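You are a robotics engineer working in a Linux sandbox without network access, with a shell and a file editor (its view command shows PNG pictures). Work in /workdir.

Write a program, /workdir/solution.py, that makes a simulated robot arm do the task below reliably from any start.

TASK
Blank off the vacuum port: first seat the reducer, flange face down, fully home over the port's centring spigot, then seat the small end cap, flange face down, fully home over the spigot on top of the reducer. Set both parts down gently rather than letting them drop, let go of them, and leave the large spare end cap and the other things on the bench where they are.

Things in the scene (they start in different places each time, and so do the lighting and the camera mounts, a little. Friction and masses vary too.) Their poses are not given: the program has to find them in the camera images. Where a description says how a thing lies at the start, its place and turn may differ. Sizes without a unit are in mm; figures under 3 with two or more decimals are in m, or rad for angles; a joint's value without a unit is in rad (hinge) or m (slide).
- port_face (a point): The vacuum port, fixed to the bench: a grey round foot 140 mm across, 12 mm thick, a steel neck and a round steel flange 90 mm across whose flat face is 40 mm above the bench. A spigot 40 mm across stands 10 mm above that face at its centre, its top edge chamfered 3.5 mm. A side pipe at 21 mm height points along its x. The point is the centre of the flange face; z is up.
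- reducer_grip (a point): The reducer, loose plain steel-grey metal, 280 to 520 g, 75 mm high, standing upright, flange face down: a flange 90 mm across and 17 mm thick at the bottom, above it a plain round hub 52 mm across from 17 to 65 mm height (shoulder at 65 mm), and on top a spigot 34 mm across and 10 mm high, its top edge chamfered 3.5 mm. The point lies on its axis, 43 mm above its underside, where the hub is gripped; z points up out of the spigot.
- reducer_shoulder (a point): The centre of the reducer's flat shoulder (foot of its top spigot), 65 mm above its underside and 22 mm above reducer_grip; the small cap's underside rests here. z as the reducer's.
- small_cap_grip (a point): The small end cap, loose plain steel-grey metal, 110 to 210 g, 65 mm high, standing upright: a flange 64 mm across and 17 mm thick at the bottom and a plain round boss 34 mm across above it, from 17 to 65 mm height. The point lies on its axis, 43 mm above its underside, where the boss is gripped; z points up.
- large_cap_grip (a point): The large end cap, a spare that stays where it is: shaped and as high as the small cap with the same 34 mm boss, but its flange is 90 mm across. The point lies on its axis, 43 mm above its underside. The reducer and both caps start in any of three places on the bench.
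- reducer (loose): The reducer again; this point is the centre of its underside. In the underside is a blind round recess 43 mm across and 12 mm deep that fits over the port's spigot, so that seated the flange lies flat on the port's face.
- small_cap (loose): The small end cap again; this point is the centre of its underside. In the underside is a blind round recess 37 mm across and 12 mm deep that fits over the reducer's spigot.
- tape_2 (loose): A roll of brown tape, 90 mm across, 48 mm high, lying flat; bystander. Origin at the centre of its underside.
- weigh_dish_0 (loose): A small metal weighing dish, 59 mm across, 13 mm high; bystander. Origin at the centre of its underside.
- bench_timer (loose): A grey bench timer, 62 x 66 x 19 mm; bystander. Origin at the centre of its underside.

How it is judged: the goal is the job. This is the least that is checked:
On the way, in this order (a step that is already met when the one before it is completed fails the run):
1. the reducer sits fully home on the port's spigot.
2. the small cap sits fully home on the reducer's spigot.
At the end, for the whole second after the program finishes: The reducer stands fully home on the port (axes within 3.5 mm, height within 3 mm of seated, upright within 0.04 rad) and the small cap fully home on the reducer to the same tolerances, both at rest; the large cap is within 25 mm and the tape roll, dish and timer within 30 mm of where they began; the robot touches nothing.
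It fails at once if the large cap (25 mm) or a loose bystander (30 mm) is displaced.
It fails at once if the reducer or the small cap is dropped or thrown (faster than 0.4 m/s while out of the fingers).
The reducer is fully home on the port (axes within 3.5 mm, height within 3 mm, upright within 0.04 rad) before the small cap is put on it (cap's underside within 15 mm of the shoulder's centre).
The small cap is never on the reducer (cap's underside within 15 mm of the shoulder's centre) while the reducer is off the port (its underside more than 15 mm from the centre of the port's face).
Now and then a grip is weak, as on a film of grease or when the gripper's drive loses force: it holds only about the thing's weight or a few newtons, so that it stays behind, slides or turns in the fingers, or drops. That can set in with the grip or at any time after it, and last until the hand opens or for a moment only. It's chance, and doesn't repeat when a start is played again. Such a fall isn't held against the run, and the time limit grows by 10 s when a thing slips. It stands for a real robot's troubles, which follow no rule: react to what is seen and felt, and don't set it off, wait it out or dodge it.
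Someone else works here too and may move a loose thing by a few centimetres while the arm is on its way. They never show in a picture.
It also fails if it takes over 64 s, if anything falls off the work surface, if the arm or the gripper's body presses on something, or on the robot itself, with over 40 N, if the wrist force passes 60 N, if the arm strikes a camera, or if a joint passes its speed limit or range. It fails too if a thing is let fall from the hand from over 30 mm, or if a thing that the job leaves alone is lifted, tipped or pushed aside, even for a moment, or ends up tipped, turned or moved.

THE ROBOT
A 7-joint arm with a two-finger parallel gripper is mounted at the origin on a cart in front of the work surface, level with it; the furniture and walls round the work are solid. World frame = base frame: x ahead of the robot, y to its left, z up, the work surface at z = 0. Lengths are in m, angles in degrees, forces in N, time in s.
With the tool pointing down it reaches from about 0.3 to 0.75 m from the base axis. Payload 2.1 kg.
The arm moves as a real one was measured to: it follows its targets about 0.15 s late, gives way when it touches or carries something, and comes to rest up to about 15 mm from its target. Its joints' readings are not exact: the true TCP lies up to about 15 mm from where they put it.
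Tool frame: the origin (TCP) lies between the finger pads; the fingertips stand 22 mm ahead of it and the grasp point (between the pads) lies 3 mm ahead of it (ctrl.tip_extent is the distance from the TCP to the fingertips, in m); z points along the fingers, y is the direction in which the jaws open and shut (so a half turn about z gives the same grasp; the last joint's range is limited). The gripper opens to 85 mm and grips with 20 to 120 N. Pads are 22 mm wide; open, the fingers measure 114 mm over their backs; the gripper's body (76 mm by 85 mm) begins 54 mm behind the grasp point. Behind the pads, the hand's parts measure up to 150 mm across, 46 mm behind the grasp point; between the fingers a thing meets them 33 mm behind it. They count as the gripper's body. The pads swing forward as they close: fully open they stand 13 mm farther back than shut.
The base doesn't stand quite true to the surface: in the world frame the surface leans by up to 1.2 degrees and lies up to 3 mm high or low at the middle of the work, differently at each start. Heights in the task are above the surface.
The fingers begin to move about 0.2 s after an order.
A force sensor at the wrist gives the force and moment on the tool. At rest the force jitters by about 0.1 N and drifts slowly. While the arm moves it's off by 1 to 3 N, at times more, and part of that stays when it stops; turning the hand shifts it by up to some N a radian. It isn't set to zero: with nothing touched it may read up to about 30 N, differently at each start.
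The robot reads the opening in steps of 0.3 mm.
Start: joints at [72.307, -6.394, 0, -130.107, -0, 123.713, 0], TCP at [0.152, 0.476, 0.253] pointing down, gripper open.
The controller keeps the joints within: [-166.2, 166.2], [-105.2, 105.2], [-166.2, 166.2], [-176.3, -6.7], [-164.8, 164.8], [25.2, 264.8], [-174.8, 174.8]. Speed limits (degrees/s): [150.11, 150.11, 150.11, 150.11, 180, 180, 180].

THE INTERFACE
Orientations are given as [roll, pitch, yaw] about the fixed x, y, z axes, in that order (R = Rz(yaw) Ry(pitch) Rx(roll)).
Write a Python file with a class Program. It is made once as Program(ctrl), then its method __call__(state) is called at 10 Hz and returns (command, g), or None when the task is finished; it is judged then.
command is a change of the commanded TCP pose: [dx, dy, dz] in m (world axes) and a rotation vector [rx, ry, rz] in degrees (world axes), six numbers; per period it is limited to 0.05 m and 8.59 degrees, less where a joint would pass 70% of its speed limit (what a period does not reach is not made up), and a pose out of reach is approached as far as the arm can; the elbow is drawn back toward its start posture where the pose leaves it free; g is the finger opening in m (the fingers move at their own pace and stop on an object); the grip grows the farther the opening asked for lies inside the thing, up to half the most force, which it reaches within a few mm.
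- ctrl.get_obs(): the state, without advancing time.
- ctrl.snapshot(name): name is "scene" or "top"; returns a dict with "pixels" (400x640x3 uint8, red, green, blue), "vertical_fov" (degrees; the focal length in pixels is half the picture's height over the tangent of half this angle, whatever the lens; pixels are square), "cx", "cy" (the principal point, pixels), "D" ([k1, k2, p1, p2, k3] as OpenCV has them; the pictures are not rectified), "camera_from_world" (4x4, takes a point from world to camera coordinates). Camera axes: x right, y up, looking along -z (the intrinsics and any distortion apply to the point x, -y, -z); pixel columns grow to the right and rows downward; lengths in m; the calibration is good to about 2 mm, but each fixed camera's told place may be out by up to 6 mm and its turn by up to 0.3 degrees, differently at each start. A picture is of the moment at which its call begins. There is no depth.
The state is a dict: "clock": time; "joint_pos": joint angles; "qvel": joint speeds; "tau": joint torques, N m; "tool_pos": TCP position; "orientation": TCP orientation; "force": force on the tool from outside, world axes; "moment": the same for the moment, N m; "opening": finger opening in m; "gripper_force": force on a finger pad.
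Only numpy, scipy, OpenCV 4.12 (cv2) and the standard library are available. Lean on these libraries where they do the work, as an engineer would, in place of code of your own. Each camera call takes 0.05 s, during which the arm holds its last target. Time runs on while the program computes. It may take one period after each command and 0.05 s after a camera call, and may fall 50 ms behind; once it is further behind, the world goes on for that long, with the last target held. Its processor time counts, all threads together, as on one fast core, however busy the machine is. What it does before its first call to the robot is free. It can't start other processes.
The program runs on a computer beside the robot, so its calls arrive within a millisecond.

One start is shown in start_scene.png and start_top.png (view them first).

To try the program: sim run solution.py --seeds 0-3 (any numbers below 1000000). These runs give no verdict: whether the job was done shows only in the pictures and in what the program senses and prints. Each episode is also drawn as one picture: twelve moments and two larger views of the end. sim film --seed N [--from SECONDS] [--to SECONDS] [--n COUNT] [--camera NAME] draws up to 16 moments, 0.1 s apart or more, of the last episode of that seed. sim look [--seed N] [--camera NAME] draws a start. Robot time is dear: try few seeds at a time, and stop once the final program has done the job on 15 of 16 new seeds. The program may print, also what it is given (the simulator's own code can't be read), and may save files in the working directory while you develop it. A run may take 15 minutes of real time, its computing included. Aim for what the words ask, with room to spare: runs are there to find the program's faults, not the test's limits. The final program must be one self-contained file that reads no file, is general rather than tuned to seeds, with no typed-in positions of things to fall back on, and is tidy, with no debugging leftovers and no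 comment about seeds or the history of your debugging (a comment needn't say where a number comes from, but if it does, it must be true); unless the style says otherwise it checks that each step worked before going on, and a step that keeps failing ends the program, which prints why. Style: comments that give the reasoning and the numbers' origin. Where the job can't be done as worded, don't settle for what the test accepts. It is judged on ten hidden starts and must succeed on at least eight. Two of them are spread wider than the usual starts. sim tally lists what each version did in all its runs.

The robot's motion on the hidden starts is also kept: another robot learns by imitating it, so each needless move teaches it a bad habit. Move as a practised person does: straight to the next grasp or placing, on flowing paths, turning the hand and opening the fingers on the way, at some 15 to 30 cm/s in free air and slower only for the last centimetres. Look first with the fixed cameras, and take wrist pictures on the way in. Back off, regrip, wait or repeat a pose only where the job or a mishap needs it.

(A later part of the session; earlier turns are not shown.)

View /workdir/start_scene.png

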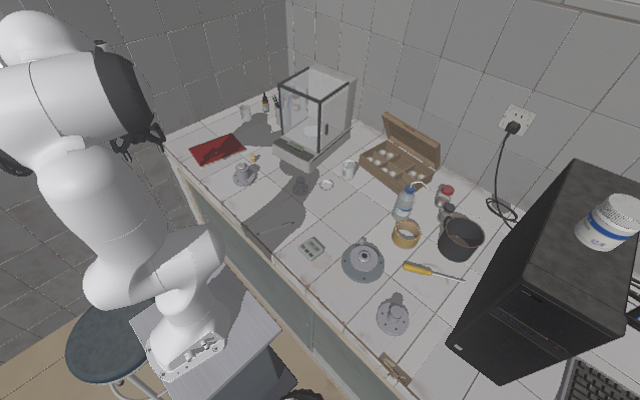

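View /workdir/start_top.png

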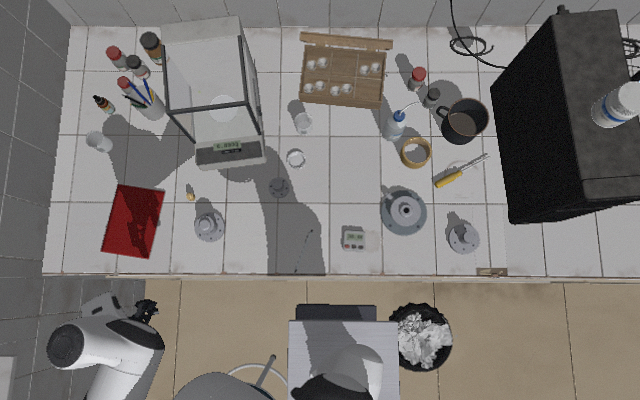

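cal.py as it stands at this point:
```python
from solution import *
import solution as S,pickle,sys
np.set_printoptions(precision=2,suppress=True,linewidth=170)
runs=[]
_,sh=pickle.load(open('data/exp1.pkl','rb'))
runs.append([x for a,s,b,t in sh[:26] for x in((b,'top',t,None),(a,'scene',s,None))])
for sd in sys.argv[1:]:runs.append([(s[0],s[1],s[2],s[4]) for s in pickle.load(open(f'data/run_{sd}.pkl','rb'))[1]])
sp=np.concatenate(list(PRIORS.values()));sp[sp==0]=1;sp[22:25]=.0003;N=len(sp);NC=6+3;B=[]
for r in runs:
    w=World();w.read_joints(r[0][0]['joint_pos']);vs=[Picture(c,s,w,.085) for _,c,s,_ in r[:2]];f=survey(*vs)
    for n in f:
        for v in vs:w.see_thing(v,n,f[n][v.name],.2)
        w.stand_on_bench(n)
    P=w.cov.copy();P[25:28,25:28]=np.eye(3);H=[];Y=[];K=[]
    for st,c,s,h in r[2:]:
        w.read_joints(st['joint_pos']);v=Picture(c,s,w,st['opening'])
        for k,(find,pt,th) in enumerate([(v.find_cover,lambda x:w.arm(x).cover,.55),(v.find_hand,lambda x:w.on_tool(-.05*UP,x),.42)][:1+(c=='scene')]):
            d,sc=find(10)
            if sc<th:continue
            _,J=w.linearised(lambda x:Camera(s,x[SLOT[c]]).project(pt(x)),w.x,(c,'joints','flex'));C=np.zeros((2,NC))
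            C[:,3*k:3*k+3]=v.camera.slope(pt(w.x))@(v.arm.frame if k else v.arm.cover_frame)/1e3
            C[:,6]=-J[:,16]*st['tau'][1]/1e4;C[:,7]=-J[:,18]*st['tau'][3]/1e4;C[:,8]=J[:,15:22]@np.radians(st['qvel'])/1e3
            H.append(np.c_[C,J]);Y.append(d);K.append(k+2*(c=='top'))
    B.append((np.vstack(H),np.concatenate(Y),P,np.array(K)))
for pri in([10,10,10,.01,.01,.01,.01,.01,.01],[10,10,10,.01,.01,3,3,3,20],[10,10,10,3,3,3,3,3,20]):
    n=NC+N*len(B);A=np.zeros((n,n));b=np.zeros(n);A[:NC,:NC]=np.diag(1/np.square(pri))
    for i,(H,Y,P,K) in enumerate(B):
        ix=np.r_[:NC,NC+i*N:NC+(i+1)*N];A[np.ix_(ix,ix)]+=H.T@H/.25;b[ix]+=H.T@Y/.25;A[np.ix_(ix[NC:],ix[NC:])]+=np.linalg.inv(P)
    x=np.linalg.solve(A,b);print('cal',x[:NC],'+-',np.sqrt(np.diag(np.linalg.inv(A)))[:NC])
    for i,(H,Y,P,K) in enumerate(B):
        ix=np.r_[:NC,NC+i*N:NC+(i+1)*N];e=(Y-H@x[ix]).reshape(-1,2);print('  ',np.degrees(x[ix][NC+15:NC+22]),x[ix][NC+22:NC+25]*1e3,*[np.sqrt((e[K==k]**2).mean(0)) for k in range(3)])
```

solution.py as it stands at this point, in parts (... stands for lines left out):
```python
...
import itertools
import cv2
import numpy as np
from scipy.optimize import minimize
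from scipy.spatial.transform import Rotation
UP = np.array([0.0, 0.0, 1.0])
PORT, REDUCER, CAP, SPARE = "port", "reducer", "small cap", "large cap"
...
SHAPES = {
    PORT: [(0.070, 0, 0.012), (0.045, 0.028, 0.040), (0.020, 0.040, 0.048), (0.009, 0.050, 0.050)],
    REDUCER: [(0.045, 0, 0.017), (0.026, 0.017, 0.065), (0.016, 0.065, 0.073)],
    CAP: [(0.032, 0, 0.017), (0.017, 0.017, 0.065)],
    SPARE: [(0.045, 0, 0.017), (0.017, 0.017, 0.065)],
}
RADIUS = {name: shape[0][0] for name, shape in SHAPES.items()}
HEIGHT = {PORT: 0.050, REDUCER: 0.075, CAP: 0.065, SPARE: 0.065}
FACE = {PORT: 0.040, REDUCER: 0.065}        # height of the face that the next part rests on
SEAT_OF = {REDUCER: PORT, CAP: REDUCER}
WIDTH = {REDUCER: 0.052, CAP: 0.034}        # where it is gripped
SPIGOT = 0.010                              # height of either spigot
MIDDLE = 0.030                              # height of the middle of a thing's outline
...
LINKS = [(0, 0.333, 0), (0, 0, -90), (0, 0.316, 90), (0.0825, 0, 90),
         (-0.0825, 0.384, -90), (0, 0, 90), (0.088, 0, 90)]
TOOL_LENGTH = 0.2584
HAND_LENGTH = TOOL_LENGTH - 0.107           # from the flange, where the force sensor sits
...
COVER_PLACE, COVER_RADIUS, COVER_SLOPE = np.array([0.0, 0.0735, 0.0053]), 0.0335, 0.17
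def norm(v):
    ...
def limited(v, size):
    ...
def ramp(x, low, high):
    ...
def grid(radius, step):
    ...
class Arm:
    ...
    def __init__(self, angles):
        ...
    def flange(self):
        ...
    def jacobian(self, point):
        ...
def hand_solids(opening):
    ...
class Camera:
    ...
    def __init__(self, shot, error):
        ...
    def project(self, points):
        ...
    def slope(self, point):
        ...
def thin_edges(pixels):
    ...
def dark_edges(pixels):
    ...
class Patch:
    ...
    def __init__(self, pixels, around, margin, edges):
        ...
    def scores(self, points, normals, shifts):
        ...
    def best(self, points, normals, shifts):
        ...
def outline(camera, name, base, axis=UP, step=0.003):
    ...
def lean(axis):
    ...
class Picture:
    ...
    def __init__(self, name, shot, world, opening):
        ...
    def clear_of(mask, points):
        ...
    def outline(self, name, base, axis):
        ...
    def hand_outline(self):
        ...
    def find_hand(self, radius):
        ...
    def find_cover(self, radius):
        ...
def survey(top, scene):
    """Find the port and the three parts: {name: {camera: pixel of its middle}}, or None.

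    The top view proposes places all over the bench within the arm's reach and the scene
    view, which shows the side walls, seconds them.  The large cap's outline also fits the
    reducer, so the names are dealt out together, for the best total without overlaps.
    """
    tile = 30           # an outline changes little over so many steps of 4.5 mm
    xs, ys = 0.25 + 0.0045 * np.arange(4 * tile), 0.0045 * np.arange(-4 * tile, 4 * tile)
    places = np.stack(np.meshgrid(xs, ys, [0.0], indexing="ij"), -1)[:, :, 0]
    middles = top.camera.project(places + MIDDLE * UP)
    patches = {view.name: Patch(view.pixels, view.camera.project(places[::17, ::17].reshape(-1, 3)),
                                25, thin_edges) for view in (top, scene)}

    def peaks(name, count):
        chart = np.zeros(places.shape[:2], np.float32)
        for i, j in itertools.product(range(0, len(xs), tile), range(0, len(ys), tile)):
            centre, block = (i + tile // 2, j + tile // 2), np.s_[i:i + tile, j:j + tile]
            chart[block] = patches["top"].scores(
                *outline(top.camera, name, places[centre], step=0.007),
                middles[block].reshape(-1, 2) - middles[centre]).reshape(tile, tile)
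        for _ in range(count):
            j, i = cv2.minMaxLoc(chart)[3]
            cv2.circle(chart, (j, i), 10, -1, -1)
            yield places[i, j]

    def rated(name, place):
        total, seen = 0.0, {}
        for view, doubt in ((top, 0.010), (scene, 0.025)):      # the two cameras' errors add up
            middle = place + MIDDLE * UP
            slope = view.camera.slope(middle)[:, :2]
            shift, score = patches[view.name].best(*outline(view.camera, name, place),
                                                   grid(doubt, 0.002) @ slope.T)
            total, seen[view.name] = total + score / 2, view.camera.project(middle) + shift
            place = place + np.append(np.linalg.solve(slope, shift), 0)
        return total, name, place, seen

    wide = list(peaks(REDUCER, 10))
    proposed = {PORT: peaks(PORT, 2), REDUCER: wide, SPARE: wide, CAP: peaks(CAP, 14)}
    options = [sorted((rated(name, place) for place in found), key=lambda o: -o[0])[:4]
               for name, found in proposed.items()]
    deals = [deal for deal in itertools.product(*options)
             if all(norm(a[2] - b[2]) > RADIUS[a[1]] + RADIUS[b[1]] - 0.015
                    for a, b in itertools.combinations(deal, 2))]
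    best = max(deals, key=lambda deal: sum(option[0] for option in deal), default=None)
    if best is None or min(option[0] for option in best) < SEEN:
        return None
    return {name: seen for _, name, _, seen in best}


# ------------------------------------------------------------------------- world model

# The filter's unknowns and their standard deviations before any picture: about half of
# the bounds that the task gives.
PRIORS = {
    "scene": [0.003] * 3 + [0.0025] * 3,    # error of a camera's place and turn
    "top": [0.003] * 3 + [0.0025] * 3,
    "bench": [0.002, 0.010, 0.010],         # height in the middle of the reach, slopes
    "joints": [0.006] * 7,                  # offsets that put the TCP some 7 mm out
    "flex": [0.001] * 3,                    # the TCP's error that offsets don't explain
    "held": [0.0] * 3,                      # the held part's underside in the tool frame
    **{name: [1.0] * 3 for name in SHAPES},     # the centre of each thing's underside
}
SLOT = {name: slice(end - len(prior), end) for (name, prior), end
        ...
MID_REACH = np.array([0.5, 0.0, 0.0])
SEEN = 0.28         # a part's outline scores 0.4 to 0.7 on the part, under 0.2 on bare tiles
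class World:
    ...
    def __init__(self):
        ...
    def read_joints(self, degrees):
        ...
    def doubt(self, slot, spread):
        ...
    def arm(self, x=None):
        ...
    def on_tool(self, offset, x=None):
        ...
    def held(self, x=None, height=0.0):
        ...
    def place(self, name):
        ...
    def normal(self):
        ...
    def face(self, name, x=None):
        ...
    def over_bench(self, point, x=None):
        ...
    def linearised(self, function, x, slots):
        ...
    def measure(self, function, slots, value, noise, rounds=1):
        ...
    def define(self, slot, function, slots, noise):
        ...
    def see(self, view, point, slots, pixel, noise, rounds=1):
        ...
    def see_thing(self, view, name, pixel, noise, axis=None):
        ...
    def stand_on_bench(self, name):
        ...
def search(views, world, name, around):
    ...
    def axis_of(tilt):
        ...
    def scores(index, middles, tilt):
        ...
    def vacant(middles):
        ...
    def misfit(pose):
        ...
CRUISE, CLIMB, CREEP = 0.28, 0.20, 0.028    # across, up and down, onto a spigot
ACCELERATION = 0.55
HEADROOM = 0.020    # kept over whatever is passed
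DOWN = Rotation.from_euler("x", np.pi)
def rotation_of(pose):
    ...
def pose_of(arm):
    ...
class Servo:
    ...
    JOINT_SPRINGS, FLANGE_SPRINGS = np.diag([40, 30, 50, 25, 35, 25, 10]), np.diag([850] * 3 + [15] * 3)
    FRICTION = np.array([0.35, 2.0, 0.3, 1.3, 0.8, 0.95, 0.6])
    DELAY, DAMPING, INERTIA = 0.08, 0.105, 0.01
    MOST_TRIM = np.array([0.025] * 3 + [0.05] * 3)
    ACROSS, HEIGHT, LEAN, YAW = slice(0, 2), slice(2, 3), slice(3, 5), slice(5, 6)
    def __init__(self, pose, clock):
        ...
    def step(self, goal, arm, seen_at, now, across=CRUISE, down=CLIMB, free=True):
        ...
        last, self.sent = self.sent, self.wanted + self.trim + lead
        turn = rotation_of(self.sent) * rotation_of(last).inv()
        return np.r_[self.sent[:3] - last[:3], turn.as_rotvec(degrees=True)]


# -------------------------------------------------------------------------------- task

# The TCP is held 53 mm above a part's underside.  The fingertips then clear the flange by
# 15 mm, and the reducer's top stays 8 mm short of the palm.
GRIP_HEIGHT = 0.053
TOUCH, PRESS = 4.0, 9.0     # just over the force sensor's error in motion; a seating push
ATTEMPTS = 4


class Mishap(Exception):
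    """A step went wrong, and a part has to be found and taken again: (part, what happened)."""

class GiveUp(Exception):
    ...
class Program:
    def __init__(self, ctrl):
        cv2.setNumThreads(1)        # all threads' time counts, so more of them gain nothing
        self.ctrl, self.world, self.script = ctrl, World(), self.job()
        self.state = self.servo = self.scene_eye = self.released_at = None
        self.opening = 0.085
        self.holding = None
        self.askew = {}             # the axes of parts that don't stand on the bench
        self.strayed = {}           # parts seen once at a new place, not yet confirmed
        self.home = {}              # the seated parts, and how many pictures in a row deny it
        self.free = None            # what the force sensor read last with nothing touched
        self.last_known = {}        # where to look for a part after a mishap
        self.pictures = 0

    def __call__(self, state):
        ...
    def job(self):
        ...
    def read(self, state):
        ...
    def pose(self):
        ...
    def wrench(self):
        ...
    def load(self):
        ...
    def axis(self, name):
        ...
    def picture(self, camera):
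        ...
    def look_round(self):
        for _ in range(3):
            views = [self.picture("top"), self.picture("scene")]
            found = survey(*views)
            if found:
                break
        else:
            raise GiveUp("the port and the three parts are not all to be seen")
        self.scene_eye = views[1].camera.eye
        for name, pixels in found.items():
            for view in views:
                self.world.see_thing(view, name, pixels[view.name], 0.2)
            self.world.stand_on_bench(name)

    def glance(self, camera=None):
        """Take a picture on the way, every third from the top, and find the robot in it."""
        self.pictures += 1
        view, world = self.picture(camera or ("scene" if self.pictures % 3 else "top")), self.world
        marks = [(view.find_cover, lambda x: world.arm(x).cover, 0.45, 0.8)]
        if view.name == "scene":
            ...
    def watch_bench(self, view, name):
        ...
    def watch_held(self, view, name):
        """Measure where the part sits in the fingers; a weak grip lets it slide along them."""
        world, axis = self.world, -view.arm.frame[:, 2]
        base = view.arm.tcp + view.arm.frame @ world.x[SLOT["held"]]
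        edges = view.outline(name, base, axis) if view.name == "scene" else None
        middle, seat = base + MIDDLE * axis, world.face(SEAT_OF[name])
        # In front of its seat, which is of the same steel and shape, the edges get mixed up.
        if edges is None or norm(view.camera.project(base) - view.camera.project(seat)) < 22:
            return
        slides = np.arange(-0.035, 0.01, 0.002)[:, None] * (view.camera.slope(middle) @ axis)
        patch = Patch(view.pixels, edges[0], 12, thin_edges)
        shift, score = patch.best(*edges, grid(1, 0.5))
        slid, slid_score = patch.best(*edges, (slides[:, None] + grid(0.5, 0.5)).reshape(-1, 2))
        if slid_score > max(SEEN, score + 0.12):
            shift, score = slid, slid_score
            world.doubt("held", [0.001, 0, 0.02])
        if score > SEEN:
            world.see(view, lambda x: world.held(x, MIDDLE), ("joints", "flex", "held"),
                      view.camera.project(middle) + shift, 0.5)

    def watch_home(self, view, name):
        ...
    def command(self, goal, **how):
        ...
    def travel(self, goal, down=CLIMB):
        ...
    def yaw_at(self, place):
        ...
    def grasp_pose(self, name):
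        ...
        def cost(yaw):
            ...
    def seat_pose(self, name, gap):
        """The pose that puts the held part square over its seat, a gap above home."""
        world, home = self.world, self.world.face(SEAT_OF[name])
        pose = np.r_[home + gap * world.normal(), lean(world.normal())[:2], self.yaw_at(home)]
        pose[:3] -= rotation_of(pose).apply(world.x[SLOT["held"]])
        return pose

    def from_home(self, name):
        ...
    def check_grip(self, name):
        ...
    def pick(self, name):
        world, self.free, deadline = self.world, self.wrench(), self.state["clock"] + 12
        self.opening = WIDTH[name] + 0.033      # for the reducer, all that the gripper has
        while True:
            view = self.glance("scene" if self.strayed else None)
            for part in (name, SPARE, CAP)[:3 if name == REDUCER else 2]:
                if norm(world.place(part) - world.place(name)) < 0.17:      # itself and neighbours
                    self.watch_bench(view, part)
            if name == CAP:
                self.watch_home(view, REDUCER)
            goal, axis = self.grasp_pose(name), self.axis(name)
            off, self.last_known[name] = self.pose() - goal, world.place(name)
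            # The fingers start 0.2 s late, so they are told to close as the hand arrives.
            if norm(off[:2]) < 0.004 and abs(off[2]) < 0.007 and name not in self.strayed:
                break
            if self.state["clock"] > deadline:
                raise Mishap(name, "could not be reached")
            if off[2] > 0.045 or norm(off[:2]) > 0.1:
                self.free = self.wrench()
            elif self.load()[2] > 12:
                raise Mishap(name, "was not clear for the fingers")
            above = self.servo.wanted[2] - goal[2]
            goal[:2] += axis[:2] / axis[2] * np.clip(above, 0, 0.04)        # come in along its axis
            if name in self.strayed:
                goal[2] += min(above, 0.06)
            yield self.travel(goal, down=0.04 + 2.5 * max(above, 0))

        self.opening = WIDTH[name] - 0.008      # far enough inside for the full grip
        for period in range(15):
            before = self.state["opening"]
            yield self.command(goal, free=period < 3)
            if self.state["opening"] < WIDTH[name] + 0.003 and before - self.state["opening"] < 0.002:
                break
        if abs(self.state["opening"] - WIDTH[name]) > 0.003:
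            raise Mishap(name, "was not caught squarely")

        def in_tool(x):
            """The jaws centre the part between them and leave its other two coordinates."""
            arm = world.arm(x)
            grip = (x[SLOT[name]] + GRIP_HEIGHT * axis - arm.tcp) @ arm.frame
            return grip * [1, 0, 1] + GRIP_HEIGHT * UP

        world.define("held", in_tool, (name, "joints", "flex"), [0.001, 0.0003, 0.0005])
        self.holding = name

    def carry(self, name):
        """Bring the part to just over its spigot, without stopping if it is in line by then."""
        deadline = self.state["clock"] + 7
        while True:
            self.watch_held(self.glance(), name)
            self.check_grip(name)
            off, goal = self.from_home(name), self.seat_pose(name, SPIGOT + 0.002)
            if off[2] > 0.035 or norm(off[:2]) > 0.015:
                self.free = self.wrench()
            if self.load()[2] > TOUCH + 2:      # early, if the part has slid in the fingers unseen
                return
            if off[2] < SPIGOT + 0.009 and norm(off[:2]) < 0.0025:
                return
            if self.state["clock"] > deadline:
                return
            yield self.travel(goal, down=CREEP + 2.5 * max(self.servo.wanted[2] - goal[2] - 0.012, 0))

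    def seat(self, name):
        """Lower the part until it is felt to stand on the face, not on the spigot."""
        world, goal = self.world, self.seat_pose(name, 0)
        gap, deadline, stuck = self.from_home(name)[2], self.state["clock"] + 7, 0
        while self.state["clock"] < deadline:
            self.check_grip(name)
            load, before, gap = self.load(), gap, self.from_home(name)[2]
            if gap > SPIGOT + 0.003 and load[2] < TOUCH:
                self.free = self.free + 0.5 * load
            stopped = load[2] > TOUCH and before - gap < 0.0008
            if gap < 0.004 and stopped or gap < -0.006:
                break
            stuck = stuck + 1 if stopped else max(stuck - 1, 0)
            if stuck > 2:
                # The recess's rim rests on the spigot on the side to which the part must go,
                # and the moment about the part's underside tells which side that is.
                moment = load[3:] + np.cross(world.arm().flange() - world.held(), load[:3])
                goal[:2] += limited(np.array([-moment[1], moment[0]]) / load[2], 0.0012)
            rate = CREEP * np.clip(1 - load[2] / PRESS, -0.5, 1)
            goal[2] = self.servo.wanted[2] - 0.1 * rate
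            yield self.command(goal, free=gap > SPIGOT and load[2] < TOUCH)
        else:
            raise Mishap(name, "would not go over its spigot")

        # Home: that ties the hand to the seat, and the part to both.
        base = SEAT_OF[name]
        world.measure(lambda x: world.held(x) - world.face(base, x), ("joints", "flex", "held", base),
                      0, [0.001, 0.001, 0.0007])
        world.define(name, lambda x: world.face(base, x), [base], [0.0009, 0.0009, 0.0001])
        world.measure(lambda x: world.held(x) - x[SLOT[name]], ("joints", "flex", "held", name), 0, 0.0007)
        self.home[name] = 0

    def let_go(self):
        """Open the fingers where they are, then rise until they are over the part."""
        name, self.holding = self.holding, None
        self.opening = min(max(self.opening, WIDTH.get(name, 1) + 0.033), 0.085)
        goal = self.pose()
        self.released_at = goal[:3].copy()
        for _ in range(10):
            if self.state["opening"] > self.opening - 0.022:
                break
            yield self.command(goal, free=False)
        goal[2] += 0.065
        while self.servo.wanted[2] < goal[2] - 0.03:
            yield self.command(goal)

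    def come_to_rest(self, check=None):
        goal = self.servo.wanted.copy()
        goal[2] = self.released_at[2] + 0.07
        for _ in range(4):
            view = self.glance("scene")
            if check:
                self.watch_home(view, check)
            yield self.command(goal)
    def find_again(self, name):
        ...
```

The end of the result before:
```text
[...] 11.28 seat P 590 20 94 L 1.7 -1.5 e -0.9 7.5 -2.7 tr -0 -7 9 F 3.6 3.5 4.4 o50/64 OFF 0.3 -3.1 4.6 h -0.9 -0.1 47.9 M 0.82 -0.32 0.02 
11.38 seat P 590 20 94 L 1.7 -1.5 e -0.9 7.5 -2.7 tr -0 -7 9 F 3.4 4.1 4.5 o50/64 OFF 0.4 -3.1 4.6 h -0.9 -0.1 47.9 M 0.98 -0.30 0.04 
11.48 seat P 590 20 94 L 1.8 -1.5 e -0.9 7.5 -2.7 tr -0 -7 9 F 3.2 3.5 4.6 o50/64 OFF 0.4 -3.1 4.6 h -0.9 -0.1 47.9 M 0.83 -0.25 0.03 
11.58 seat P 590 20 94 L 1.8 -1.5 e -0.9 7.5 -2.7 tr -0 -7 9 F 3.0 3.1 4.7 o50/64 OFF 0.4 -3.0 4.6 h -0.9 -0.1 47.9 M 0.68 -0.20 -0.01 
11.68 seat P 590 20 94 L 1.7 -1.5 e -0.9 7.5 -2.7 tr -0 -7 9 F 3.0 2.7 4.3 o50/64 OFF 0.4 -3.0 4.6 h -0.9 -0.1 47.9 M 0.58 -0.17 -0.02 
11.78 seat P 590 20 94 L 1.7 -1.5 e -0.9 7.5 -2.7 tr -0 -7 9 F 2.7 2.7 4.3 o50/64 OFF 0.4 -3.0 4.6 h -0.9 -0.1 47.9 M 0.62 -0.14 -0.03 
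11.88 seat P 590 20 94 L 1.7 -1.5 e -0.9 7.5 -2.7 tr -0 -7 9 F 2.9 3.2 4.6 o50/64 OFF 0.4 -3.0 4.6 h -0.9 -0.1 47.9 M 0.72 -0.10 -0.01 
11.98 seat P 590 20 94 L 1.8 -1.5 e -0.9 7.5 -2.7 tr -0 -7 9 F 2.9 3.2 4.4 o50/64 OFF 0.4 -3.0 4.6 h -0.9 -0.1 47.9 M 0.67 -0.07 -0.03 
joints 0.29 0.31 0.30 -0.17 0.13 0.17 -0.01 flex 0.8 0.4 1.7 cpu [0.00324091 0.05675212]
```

```bash
cd /workdir; python3 - <<'E'
s=open('p1.py').read()
def cut(a,b,new):
    global s
    i=s.index(a);j=s.index(b,i);s=s[:i]+new+s[j:]
s=s.replace('''

# ------------------------------------------------------------------------- world model''','''

def bench_marks(views):
    """Pairs of pixels at which the two cameras see the same mark, mostly a joint of tiles.

    Both pictures are redrawn as plans of the bench.  What lies flat on it then differs by
    one homography, and what stands up from it does not fit.
    """
    cell, half, reach = 0.002, 10, 5
    plan = np.stack(np.meshgrid(np.arange(0.26, 0.9, cell), np.arange(-0.5, 0.62, cell), [0.0],
                                indexing="ij"), -1)[:, :, 0]
    plans = []
    for view in views:
        coarse = view.camera.project(cv2.resize(plan, None, fx=1 / 8, fy=1 / 8))
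        pixels = cv2.resize(np.float32(coarse), plan.shape[1::-1])
        plans.append(cv2.remap(np.float32(view.pixels[..., 1]), pixels, None, cv2.INTER_CUBIC))
    plans = [cv2.GaussianBlur(p, (0, 0), 1) - cv2.GaussianBlur(p, (0, 0), 4) for p in plans]
    rim = half + reach
    corners = cv2.goodFeaturesToTrack(np.tanh(plans[0] / 10)[rim:-rim, rim:-rim], 200, 0.05, 12, blockSize=7)
    pairs = []
    for corner in [] if corners is None else corners[:, 0] + rim:
        mark, area = (cv2.getRectSubPix(p, (2 * r + 1,) * 2, corner) for p, r in zip(plans, (half, rim)))
        match = cv2.matchTemplate(area, mark, cv2.TM_CCOEFF_NORMED)
        _, score, _, at = cv2.minMaxLoc(cv2.resize(match, None, fx=9, fy=9, interpolation=cv2.INTER_LANCZOS4))
        if score > 0.7:
            pairs.append([corner, corner + (np.array(at) - 4) / 9 - reach])
    if len(pairs) < 10:
        return []
    pairs = np.array(pairs)
    flat = cv2.findHomography(pairs[:, 0], pairs[:, 1], cv2.RANSAC, 0.0015 / cell)[1].ravel() > 0
    places = plan[0, 0] + np.insert(cell * pairs[flat, :, ::-1], 2, 0, axis=2)
    return [(pair[0], [view.camera.project(place) for view, place in zip(views, pair)]) for pair in places]


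# ------------------------------------------------------------------------- world model''')
s=s.replace('''thing's underside
}''','''thing's underside
    "mark": [1.0] * 3,                      # a mark on the bench, one after the other
}''')
s+='''
    def see_mark(self, views, place, pixels):
        self.define("mark", lambda x: place, ["mark"], 0.05)
        self.stand_on_bench("mark")
        for view, pixel in zip(views, pixels):
            self.see(view, lambda x: x[SLOT["mark"]], ["mark"], pixel, 0.3)
'''
open('p1.py','w').write(s)

s=open('p2.py').read()
s=s.replace('''            self.world.stand_on_bench(name)

    def glance''','''            self.world.stand_on_bench(name)
        # The bench's slope decides how high a part taken from it is over its seat, and four
        # things nearly in a row don't tell it well enough.
        views = [Picture(view.name, view.shot, self.world, self.opening) for view in views]
        for place, pixels in bench_marks(views):
            self.world.see_mark(views, place, pixels)

    def glance''')
s=s.replace("down=0.04 + 2.5 * max(above, 0)","down=0.03 + 2.0 * max(above, 0)").replace("for period in range(15)","for _ in range(15)").replace("free=period < 3","free=False")
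s=s.replace("GRIP_HEIGHT = 0.053","GRIP_HEIGHT = 0.054").replace("held 53 mm","held 54 mm").replace("15 mm, and the reducer's top stays 8 mm","over 15 mm, and the reducer's top stays 9 mm")
s=s.replace('''squarely")

        def in_tool''','''squarely")
        self.note_held(name)

    def note_held(self, name):
        world, axis = self.world, self.axis(name)

        def in_tool''').replace('''        self.holding = name
''','''        self.holding, self.grip_tilt = name, np.arcsin(-axis @ world.arm().frame[:, 0])
''').replace('''        self.holding = None
''','''        self.holding = None
        self.grip_tilt = 0.0        # of the held part about the jaws' axis, which they don't square
''')
s=s.replace('''        pose[:3] -= rotation_of''','''        pose[3:5] -= self.grip_tilt * rotation_of(pose).apply([0, 1, 0])[:2]
        pose[:3] -= rotation_of''')
s=s.replace('''            return grip * [1, 0, 1] + GRIP_HEIGHT * UP
''','''            return (grip - GRIP_HEIGHT * axis @ arm.frame) * [1, 0, 1]
''').replace('''            grip = (x[SLOT[name]] + GRIP_HEIGHT * axis - arm.tcp) @ arm.frame
            return (grip - GRIP_HEIGHT * axis @ arm.frame) * [1, 0, 1]
''','''            return (x[SLOT[name]] - arm.tcp) @ arm.frame * [1, 0, 1]
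''')
s=s.replace("world, axis = self.world, -view.arm.frame[:, 2]","world, axis = self.world, -view.arm.frame @ [np.sin(self.grip_tilt), 0, np.cos(self.grip_tilt)]")
s=s.replace("if off[2] < SPIGOT + 0.009 and norm","if self.servo.wanted[2] < goal[2] + 0.007 and norm")
cut('    def seat(self','    def let_go','''    def seat(self, name):
        """Lower the part, and while it lands on top of the spigot, step it toward home.

        Where it stops tells which: home is 10 mm lower, and the height is good to about 3 mm.
        """
        goal = self.seat_pose(name, 0)
        for step in range(4):
            if step:
                # The recess's rim rests on the spigot on the side to which the part must go,
                # and the moment about the part's underside tells which side that is.
                moment = load[3:] + np.cross(self.world.arm().flange() - self.world.held(), load[:3])
                goal[:2] += limited(np.array([-moment[1], moment[0]]), 0.0045)
                goal[2] = self.pose()[2] + 0.004
                for _ in range(7):
                    self.check_grip(name)
                    yield self.command(goal, free=self.load()[2] < TOUCH)
            load = yield from self.lower(name, goal)
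            if load is None:
                self.note_home(name)
                return
        raise Mishap(name, "would not go over its spigot")

    def lower(self, name, goal):
        """Creep down until the part is stopped.  Returns None if that is home, else the load."""
        gap, stuck = self.from_home(name)[2], []
        for _ in range(40):
            self.check_grip(name)
            load, before, gap = self.load(), gap, self.from_home(name)[2]
            if gap > SPIGOT + 0.003 and norm(load[:3]) < TOUCH:
                self.free = self.free + 0.4 * load
            stopped = load[2] > TOUCH and before - gap < 0.0008
            # Past home with no push, a weak grip is letting the fingers slide down the part.
            if gap < 0.0055 and stopped or gap < -0.006:
                return None
            stuck = stuck + [load] if stopped else []
            if len(stuck) == 7:
                return np.mean(stuck[-3:], 0)
            goal[2] = self.servo.wanted[2] - 0.1 * CREEP * np.clip(1 - load[2] / PRESS, -0.5, 1)
            yield self.command(goal, free=gap > SPIGOT - 0.002 and load[2] < TOUCH / 2)
        raise Mishap(name, "did not come to rest on its seat")

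    def note_home(self, name):
        """Being home ties the hand to the seat, and the part to both, within the play."""
        world, seat = self.world, SEAT_OF[name]
        world.define(name, lambda x: world.face(seat, x), [seat], [0.0009, 0.0009, 0.0001])
        world.measure(lambda x: world.held(x) - x[SLOT[name]], ("joints", "flex", "held", name), 0, 0.0008)
        self.home[name] = 0

''')
s=s.replace("TOUCH, PRESS = 4.0, 9.0     # just over the force sensor's error in motion; a seating push","TOUCH = 4.0         # just over the force sensor's error in motion\nPRESS = 16.0        # enough for the chamfer to push the arm aside, a quarter of the wrist's limit")
open('p2.py','w').write(s)
E
cat p1.py p2.py > solution.py
cat > replay.py <<'E'
import solution as S,pickle,sys,time
from solution import *
np.set_printoptions(precision=1,suppress=True,linewidth=190,floatmode='fixed',sign=' ')
bm=S.bench_marks
def replay(sd,marks=True,held=True):
    rows,shots=pickle.load(open(f'data/run_{sd}.pkl','rb'));it=iter(shots);n=[0]
    def b(v):
        r=bm(v) if marks else [];n[0]=len(r);return r
    S.bench_marks=b
    class P(Program):
        def picture(s,c):
            st,c,sh,*_=next(it);s.read(st);return Picture(c,sh,s.world,st['opening'])
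    p=P(None);p.read(rows[0]['st']);t=time.process_time();p.look_round();t=time.process_time()-t;name=REDUCER;out=[];prev=None
    for i,r in enumerate(rows):
        p.read(r['st']);k=sum(l[0]=='pic' for l in r['log'])-2*(i==0)
        if r['ph']=='carry' and prev=='pick':p.note_held(name)
        if r['ph']=='let_go' and prev=='carry':break
        if r['ph']=='seat' and prev=='carry':i0=i
        if prev=='seat' and (r['ph']=='let_go' or i-i0>10 and r['st']['force'][2]>rows[i0]['st']['force'][2]+5):
            p.read(rows[i+1]['st']);out.append(p.from_home(name)*1e3);p.read(r['st']);p.note_home(name);p.holding=None
            if name==CAP or r['ph']=='seat':break
            name=CAP
        for _ in range(k):
            v=p.glance()
            if p.holding:
                if held:p.watch_held(v,name)
            else:
                p.watch_bench(v,name)
                if name==CAP:p.watch_home(v,REDUCER)
        prev=r['ph']
    print(sd,n,'%.2f'%t,'bench',p.world.x[12:15]*1e3,np.sqrt(np.diag(p.world.cov))[13:15]*1e3,'off',*out,np.degrees(p.world.x[15:21]));return out
if __name__=='__main__':
  for m,h in((0,1),(1,1),(1,0)):
    for sd in sys.argv[1:]:replay(sd,m,h)
    print()
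E
export OMP_NUM_THREADS=1 OPENBLAS_NUM_THREADS=1; python3 replay.py 1 2 3 4
```

```text
1 [0] 0.76 bench [ 0.1 -3.8 -1.3] [ 8.7  3.5] off [ 2.7  0.4 -1.2] [ 1.6 -1.6  0.2] [ 0.4  0.3  0.3 -0.0  0.3  0.0]
2 [0] 0.71 bench [-0.7  2.3 12.1] [ 5.4  2.6] off [ 1.7  1.9 -2.5] [ 0.0 -1.6  2.3] [ 0.4  0.2  0.2 -0.1  0.4 -0.0]
3 [0] 0.78 bench [-0.1 16.6  0.1] [ 6.2  3.8] off [ 1.5  0.5  4.3] [ 0.4  0.3  0.2 -0.2  0.1  0.2]
4 [0] 0.69 bench [ 0.6 -6.0 -7.0] [ 7.4  2.6] off [ 2.5  0.0 -0.3] [ 0.2  0.8 -1.3] [ 0.3  0.3  0.3 -0.2  0.3  0.1]

1 [43] 0.94 bench [  0.0 -13.3  -0.9] [ 2.7  2.3] off [ 1.8  0.3 -0.4] [ 0.7 -1.7  0.8] [ 0.4  0.3  0.3 -0.0  0.3  0.0]
2 [34] 0.88 bench [-0.5  2.5 13.2] [ 2.9  2.1] off [ 0.6  1.0 -1.4] [ 0.4 -1.6  1.5] [ 0.4  0.3  0.2 -0.1  0.4 -0.1]
3 [33] 0.89 bench [-0.1 22.8 -1.3] [ 3.1  2.6] off [ 2.7  0.9  1.8] [ 0.4  0.4  0.3 -0.2  0.1  0.2]
4 [29] 0.81 bench [ 0.9 -8.8 -6.5] [ 3.1  2.1] off [ 2.2 -0.0 -0.2] [-0.3  0.5 -1.1] [ 0.3  0.3  0.3 -0.2  0.3  0.1]

1 [43] 0.79 bench [  0.3 -13.5  -0.9] [ 2.7  2.3] off [ 2.2  0.1 -0.5] [-0.1 -3.4  0.6] [ 0.4  0.3  0.3 -0.0  0.2  0.1]
2 [34] 0.80 bench [-0.4  2.4 12.9] [ 2.9  2.1] off [ 0.1  0.1 -2.0] [-1.3 -3.7  1.8] [ 0.3  0.3  0.3 -0.1  0.3 -0.0]
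3 [33] 0.88 bench [ 0.2 22.8 -1.2] [ 3.1  2.6] off [ 1.2 -0.4  1.4] [ 0.4  0.4  0.3 -0.1  0.1  0.2]
4 [29] 0.85 bench [ 1.1 -8.8 -6.9] [ 3.1  2.2] off [ 1.5 -0.9  0.9] [ 0.4  0.3 -1.4] [ 0.3  0.3  0.3 -0.2  0.2  0.1]
```

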